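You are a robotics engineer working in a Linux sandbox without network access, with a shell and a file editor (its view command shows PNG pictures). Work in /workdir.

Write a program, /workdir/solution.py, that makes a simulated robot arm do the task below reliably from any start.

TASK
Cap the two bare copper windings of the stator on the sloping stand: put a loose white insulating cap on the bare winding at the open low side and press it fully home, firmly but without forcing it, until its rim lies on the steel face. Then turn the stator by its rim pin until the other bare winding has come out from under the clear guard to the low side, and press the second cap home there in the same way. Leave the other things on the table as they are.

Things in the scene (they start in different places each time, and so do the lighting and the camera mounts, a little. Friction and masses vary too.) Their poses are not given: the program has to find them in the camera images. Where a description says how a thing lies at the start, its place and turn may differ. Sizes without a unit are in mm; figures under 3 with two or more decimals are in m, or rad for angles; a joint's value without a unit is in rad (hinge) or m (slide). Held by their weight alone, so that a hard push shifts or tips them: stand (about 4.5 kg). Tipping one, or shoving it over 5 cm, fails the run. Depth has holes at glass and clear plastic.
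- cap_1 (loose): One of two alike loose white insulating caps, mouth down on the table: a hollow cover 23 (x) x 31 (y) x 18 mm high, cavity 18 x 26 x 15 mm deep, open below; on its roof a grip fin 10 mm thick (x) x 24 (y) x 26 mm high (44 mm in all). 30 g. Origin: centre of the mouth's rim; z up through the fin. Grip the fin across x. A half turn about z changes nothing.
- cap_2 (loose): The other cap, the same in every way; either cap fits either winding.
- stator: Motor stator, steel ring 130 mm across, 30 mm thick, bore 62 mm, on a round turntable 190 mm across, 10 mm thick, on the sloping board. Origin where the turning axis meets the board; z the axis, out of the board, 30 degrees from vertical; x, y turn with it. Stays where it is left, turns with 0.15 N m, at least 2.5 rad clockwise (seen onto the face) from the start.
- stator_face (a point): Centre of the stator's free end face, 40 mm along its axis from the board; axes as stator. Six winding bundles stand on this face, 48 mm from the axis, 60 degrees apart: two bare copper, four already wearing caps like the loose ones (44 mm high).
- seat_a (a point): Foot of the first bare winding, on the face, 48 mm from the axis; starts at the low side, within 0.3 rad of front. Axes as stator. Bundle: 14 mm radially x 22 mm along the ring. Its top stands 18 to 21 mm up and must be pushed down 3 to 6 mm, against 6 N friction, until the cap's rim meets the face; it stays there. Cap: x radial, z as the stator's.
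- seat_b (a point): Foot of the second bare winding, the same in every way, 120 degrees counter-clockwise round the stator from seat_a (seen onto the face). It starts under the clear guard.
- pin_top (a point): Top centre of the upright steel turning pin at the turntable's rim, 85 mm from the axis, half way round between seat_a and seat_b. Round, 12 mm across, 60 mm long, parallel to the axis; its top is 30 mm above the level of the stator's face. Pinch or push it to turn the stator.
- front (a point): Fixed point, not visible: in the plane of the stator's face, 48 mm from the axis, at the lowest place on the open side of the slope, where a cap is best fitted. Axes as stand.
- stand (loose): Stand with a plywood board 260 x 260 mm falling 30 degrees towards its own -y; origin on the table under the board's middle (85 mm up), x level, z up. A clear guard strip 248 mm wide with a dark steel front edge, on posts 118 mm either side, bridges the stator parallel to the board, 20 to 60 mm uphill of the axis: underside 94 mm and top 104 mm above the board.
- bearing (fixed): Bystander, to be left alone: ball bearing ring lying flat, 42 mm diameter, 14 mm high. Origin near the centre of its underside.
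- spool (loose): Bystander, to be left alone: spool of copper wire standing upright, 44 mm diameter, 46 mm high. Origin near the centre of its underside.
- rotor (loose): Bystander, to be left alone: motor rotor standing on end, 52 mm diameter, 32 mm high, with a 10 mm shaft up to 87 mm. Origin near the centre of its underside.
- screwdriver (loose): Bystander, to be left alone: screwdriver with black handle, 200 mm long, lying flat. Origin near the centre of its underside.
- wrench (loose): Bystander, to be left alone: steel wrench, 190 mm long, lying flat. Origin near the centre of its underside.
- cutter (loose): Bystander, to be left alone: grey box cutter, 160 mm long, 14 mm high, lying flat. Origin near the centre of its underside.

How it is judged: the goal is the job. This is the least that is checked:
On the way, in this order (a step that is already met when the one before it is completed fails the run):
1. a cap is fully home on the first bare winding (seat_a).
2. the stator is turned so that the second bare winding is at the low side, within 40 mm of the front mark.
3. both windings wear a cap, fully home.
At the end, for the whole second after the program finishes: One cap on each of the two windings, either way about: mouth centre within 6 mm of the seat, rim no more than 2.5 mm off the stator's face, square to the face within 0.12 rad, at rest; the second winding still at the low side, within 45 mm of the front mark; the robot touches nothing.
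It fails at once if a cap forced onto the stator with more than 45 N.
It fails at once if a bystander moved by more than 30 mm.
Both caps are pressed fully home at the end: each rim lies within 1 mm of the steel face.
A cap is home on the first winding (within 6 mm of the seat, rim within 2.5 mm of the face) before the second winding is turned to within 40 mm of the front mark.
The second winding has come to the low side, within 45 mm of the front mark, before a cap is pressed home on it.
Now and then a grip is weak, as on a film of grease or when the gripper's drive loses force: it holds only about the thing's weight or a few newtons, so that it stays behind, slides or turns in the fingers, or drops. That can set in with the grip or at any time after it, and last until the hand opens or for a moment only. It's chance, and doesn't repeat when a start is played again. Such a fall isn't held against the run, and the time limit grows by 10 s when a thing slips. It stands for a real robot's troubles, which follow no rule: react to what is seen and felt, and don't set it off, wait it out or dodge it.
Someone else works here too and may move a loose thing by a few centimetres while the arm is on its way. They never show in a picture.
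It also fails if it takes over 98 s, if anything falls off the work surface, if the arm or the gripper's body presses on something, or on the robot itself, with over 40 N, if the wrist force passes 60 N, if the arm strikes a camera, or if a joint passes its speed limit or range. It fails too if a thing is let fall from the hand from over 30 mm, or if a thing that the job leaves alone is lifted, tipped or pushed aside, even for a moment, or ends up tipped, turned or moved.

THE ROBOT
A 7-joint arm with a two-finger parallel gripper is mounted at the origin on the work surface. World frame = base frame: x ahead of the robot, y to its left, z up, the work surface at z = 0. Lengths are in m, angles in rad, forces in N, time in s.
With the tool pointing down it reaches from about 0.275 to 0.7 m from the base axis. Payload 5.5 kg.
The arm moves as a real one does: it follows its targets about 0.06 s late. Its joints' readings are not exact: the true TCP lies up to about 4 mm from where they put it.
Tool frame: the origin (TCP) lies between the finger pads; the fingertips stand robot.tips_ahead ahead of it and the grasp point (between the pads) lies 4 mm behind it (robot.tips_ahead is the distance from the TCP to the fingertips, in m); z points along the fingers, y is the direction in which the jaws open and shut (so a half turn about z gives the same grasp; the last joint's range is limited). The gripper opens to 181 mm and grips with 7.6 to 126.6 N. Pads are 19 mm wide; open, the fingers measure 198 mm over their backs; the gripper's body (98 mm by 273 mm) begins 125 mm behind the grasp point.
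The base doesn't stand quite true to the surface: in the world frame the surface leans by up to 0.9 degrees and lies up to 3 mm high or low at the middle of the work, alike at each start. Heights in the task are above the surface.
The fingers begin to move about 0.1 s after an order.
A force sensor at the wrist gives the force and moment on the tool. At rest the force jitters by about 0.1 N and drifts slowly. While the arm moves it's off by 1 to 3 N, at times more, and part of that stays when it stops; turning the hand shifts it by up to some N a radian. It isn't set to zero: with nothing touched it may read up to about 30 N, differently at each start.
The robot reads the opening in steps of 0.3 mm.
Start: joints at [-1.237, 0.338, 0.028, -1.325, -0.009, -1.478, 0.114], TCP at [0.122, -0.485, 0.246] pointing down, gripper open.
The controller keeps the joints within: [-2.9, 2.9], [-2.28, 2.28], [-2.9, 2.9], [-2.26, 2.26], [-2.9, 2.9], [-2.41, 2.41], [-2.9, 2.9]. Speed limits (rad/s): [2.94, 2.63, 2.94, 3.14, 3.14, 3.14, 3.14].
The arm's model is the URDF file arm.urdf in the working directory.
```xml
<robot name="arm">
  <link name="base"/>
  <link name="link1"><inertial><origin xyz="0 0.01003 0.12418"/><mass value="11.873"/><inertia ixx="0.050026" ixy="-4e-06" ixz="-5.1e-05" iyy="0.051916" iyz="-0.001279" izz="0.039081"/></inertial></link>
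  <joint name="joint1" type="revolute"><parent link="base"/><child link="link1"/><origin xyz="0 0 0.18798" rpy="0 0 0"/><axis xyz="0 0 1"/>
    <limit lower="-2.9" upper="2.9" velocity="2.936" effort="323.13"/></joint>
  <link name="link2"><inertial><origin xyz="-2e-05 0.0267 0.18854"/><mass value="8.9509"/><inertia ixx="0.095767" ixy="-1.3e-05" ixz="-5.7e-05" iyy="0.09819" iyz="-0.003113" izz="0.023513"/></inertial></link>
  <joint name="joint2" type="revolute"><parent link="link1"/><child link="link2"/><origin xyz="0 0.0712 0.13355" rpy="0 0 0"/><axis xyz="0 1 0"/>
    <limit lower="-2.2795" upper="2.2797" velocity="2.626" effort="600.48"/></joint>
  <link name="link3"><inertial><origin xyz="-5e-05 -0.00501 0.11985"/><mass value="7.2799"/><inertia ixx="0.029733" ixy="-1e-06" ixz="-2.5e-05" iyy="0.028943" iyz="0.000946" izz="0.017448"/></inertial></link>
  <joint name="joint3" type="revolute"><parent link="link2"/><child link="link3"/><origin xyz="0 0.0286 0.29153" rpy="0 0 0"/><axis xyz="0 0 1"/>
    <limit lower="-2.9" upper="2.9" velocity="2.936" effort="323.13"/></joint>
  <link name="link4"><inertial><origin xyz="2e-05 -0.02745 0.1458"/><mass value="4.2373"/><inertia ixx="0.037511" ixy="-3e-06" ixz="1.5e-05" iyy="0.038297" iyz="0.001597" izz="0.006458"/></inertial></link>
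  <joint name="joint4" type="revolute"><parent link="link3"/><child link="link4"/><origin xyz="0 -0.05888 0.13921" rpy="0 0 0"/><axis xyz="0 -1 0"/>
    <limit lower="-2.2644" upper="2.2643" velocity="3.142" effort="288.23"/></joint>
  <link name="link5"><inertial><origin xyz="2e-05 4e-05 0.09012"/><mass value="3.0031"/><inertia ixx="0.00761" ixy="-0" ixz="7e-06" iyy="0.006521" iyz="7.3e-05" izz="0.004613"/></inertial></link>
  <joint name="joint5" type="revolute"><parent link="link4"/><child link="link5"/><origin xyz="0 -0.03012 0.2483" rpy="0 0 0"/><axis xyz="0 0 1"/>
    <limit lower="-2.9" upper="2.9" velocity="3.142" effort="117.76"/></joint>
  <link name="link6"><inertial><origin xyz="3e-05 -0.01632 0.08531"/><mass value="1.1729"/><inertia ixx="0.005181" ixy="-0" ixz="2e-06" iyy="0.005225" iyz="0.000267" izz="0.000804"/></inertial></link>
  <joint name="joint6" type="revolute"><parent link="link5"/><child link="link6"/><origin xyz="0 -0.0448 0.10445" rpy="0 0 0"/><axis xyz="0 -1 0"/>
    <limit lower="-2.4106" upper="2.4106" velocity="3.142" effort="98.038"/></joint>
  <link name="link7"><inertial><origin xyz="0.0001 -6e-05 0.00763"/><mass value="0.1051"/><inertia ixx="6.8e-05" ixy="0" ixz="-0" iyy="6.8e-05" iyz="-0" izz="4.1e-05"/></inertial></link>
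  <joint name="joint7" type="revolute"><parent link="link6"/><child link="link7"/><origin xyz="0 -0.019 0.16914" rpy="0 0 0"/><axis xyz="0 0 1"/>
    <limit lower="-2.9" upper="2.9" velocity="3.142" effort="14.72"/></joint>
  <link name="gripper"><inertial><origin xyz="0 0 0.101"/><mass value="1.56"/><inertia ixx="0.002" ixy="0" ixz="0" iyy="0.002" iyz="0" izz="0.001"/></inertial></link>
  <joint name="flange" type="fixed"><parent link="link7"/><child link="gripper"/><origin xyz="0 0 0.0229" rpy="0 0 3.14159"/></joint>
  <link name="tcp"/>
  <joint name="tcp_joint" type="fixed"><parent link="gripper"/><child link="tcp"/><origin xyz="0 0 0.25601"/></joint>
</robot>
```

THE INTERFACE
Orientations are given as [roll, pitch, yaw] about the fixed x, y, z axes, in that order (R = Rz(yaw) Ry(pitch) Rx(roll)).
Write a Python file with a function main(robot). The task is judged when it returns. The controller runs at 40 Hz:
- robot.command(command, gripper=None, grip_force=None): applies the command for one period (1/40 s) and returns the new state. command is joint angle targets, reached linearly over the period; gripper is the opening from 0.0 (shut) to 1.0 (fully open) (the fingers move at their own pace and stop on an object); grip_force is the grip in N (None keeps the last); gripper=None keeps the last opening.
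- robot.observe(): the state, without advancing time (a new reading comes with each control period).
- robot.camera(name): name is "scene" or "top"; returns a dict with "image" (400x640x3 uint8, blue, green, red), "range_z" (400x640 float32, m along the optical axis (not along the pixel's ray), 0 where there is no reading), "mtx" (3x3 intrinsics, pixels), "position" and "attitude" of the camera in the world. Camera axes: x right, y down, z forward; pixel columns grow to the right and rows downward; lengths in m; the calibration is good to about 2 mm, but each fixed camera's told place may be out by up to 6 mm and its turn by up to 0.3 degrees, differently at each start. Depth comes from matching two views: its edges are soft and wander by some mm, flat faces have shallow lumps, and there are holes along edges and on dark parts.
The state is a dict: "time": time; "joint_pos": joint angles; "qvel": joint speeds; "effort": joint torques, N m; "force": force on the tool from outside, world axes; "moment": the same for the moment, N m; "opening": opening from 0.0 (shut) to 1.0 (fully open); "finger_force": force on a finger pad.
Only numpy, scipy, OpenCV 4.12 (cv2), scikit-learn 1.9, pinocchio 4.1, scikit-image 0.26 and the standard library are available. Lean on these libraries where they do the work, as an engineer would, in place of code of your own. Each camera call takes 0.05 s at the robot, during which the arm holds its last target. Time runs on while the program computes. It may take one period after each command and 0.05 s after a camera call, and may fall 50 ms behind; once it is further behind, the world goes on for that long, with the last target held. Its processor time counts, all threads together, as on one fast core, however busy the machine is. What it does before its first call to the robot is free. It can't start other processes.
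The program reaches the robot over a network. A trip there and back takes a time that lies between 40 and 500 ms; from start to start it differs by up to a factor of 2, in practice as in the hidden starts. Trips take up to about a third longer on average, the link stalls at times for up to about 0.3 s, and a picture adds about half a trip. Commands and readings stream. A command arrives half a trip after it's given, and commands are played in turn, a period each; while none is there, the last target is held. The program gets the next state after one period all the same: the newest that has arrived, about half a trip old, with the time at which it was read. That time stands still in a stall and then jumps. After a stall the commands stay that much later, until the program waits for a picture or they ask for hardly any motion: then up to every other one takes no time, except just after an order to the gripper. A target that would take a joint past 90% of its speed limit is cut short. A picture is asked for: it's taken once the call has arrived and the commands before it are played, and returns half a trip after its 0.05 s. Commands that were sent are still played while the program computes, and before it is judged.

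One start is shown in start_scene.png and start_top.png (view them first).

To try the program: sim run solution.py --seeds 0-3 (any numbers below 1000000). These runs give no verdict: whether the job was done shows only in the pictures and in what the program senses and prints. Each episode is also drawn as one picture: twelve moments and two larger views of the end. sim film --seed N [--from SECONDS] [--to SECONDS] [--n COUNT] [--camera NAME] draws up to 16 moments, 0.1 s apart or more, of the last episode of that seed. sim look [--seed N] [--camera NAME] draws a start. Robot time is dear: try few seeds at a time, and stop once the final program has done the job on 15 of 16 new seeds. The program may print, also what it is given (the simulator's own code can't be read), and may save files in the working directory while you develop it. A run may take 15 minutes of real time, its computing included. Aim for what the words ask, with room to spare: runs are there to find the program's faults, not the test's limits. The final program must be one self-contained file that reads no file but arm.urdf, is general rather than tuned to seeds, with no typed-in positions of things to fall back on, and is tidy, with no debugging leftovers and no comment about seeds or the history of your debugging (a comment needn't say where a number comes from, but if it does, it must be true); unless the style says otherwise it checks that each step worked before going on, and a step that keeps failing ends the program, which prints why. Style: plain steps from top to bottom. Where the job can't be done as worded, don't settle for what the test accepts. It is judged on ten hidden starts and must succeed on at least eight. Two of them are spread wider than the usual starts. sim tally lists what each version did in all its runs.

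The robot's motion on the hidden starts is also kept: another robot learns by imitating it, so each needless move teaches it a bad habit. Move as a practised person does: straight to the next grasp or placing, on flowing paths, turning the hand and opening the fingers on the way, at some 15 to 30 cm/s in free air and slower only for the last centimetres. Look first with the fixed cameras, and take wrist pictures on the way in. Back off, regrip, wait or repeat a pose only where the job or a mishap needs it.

View /workdir/start_scene.png

View /workdir/start_top.png

```bash
cd /workdir; ls -la; sim --help; cat arm.urdf | head -50; nproc; python -V
```

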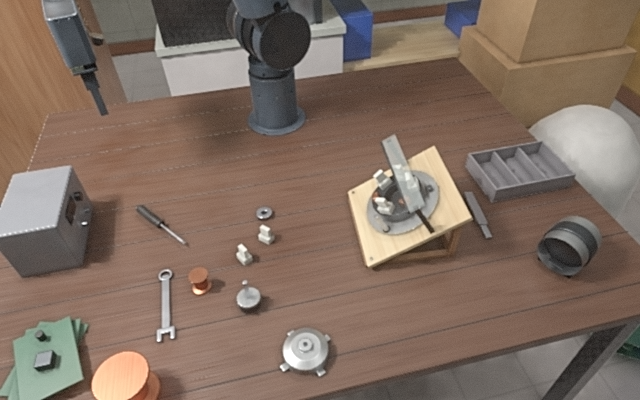

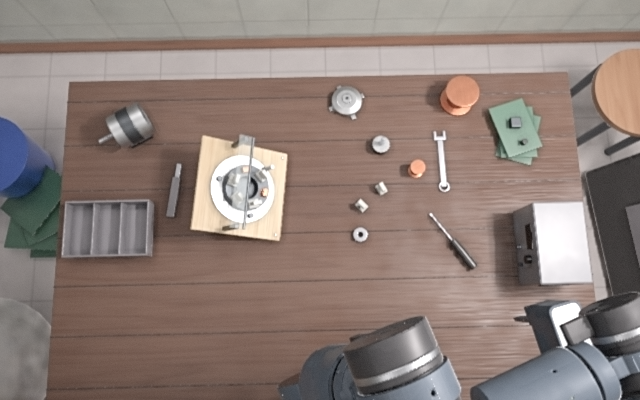

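```text
total 692
drwxr-xr-x  3 agent agent   4096 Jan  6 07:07 .
drwxr-xr-x 23 root  root    4096 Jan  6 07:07 ..
-rw-r--r--  1 agent agent   3493 Jan  1  1970 arm.urdf
drwxr-xr-x  2 agent agent   4096 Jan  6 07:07 pics
-rw-r--r--  1 agent agent 368043 Jan  1  1970 start_scene.png
-rw-r--r--  1 agent agent 321152 Jan  1  1970 start_top.png
usage: sim [-h] {run,look,film,tally} ...

positional arguments:
  {run,look,film,tally}

options:
  -h, --help            show this help message and exit
<robot name="arm">
  <link name="base"/>
  <link name="link1"><inertial><origin xyz="0 0.01003 0.12418"/><mass value="11.873"/><inertia ixx="0.050026" ixy="-4e-06" ixz="-5.1e-05" iyy="0.051916" iyz="-0.001279" izz="0.039081"/></inertial></link>
  <joint name="joint1" type="revolute"><parent link="base"/><child link="link1"/><origin xyz="0 0 0.18798" rpy="0 0 0"/><axis xyz="0 0 1"/>
    <limit lower="-2.9" upper="2.9" velocity="2.936" effort="323.13"/></joint>
  <link name="link2"><inertial><origin xyz="-2e-05 0.0267 0.18854"/><mass value="8.9509"/><inertia ixx="0.095767" ixy="-1.3e-05" ixz="-5.7e-05" iyy="0.09819" iyz="-0.003113" izz="0.023513"/></inertial></link>
  <joint name="joint2" type="revolute"><parent link="link1"/><child link="link2"/><origin xyz="0 0.0712 0.13355" rpy="0 0 0"/><axis xyz="0 1 0"/>
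    <limit lower="-2.2795" upper="2.2797" velocity="2.626" effort="600.48"/></joint>
  <link name="link3"><inertial><origin xyz="-5e-05 -0.00501 0.11985"/><mass value="7.2799"/><inertia ixx="0.029733" ixy="-1e-06" ixz="-2.5e-05" iyy="0.028943" iyz="0.000946" izz="0.017448"/></inertial></link>
  <joint name="joint3" type="revolute"><parent link="link2"/><child link="link3"/><origin xyz="0 0.0286 0.29153" rpy="0 0 0"/><axis xyz="0 0 1"/>
    <limit lower="-2.9" upper="2.9" velocity="2.936" effort="323.13"/></joint>
  <link name="link4"><inertial><origin xyz="2e-05 -0.02745 0.1458"/><mass value="4.2373"/><inertia ixx="0.037511" ixy="-3e-06" ixz="1.5e-05" iyy="0.038297" iyz="0.001597" izz="0.006458"/></inertial></link>
  <joint name="joint4" type="revolute"><parent link="link3"/><child link="link4"/><origin xyz="0 -0.05888 0.13921" rpy="0 0 0"/><axis xyz="0 -1 0"/>
    <limit lower="-2.2644" upper="2.2643" velocity="3.142" effort="288.23"/></joint>
  <link name="link5"><inertial><origin xyz="2e-05 4e-05 0.09012"/><mass value="3.0031"/><inertia ixx="0.00761" ixy="-0" ixz="7e-06" iyy="0.006521" iyz="7.3e-05" izz="0.004613"/></inertial></link>
  <joint name="joint5" type="revolute"><parent link="link4"/><child link="link5"/><origin xyz="0 -0.03012 0.2483" rpy="0 0 0"/><axis xyz="0 0 1"/>
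    <limit lower="-2.9" upper="2.9" velocity="3.142" effort="117.76"/></joint>
  <link name="link6"><inertial><origin xyz="3e-05 -0.01632 0.08531"/><mass value="1.1729"/><inertia ixx="0.005181" ixy="-0" ixz="2e-06" iyy="0.005225" iyz="0.000267" izz="0.000804"/></inertial></link>
  <joint name="joint6" type="revolute"><parent link="link5"/><child link="link6"/><origin xyz="0 -0.0448 0.10445" rpy="0 0 0"/><axis xyz="0 -1 0"/>
    <limit lower="-2.4106" upper="2.4106" velocity="3.142" effort="98.038"/></joint>
  <link name="link7"><inertial><origin xyz="0.0001 -6e-05 0.00763"/><mass value="0.1051"/><inertia ixx="6.8e-05" ixy="0" ixz="-0" iyy="6.8e-05" iyz="-0" izz="4.1e-05"/></inertial></link>
  <joint name="joint7" type="revolute"><parent link="link6"/><child link="link7"/><origin xyz="0 -0.019 0.16914" rpy="0 0 0"/><axis xyz="0 0 1"/>
    <limit lower="-2.9" upper="2.9" velocity="3.142" effort="14.72"/></joint>
  <link name="gripper"><inertial><origin xyz="0 0 0.101"/><mass value="1.56"/><inertia ixx="0.002" ixy="0" ixz="0" iyy="0.002" iyz="0" izz="0.001"/></inertial></link>
  <joint name="flange" type="fixed"><parent link="link7"/><child link="gripper"/><origin xyz="0 0 0.0229" rpy="0 0 3.14159"/></joint>
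  <link name="tcp"/>
  <joint name="tcp_joint" type="fixed"><parent link="gripper"/><child link="tcp"/><origin xyz="0 0 0.25601"/></joint>
</robot>4
Python 3.13.15
```

```bash
cd /workdir; ls pics; for c in run look film tally; do sim $c --help; done
cat > cap.py <<'E'
import numpy as np, pickle, time, os
def main(robot):
    s=robot.observe(); print(s, robot.tips_ahead, [a for a in dir(robot) if not a.startswith('_')])
    out=[]
    for i in range(3):
        for n in ('top','scene'):
            c=robot.camera(n); out.append((n,c)); print(n, robot.observe()['time'])
    for n,c in out[:2]: print(n,c['mtx'],c['position'],c['attitude'],c.keys())
    os.makedirs('data',exist_ok=True)
    pickle.dump(out,open('data/d_%d.pkl'%(int(abs(out[0][1]['position'][0])*1e6)),'wb'))
E
sim run cap.py --seeds 0-1
```

```text
usage: sim run [-h] [--seeds SEEDS] [--film] program

positional arguments:
  program

options:
  -h, --help     show this help message and exit
  --seeds SEEDS
  --film
usage: sim look [-h] [--seed SEED] [--camera CAMERA]

options:
  -h, --help       show this help message and exit
  --seed SEED
  --camera CAMERA
usage: sim film [-h] [--seed SEED] [--from START] [--to STOP] [--n N]
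                [--camera CAMERA]

options:
  -h, --help       show this help message and exit
  --seed SEED
  --from START
  --to STOP
  --n N
  --camera CAMERA
usage: sim tally [-h] [program]

positional arguments:
  program

options:
  -h, --help  show this help message and exit
seed 0: ran (2.98 s)
  peaks (forces smoothed over 0.04 s; joint_speed as a share of its limit): {'wrist_N': 0.05, 'joint_speed': 0.0}
  printed:
    {'time': 0.0, 'joint_pos': array([-1.23720786,  0.33868793,  0.02808357, -1.32553567, -0.00920655,
           -1.47849633,  0.11410277]), 'qvel': array([-0.00094003, -0.00037866, -0.00119189,  0.00073155,  0.00088778,
            0.00090143, -0.00041753]), 'effort': array([ 5.97773701e-01, -5.64440634e+01, -3.28315837e+00,  3.43698045e+01,
           -2.32151037e+00, -1.06521786e-01,  1.77989968e-02]), 'force': array([  4.05569554,   7.52814373, -12.59261437]), 'moment': array([ 0.25607897, -0.01967303,  0.06885205]), 'finger_force': 0.0, 'opening': 0.9995631497456315} 0.008 ['PlanningError', 'camera', 'command', 'observe', 'tips_ahead']
    top 0.2083
    scene 0.4917
    top 0.7583
    scene 1.0417
    top 1.325
    scene 1.6083
    top [[521.77933254   0.         320.63561993]
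     [  0.         521.77933254 196.13539298]
     [  0.           0.           1.        ]] [0.26632091 0.04103182 1.53239152] [-2.9546262  -0.01507353 -1.55989166] dict_keys(['image', 'range_z', 'mtx', 'position', 'attitude'])
    scene [[449.37986066   0.         323.35885062]
     [  0.         449.37986066 198.39950152]
     [  0.           0.           1.        ]] [ 1.31811083 -0.15092233  0.88184988] [-2.34397733  0.00767448  1.35064265] dict_keys(['image', 'range_z', 'mtx', 'position', 'attitude'])
seed 1: ran (2.97 s)
  peaks (forces smoothed over 0.04 s; joint_speed as a share of its limit): {'wrist_N': 0.05, 'joint_speed': 0.0}
  printed:
    {'time': 0.0, 'joint_pos': array([-1.23720616,  0.3386895 ,  0.02808119, -1.32553737, -0.00920607,
           -1.47849182,  0.11409939]), 'qvel': array([-8.02320883e-04, -2.89223214e-05,  6.04841872e-04,  1.54624778e-03,
            1.00599122e-03,  1.86593586e-04, -1.47722734e-04]), 'effort': array([ 6.00364972e-01, -5.64247819e+01, -3.27388904e+00,  3.43927569e+01,
           -2.30433464e+00, -9.91163322e-02,  1.74971001e-02]), 'force': array([ 1.04732661, -7.36709736, -3.25231035]), 'moment': array([ 0.01906049, -0.01589634,  0.02536935]), 'finger_force': 0.0, 'opening': 0.9995631497456315} 0.008 ['PlanningError', 'camera', 'command', 'observe', 'tips_ahead']
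    top 0.1917
    scene 0.4583
    top 0.7417
    scene 1.0417
    top 1.3
    scene 1.5917
    top [[521.77933254   0.         320.63561993]
     [  0.         521.77933254 196.13539298]
     [  0.           0.           1.        ]] [0.26562177 0.06145633 1.51399827] [-2.94987815 -0.0347913  -1.55660713] dict_keys(['image', 'range_z', 'mtx', 'position', 'attitude'])
    scene [[449.37986066   0.         323.35885062]
     [  0.         449.37986066 198.39950152]
     [  0.           0.           1.        ]] [ 1.30226271 -0.13016985  0.88205303] [-2.38002902  0.02732342  1.34879746] dict_keys(['image', 'range_z', 'mtx', 'position', 'attitude'])
2 run
```

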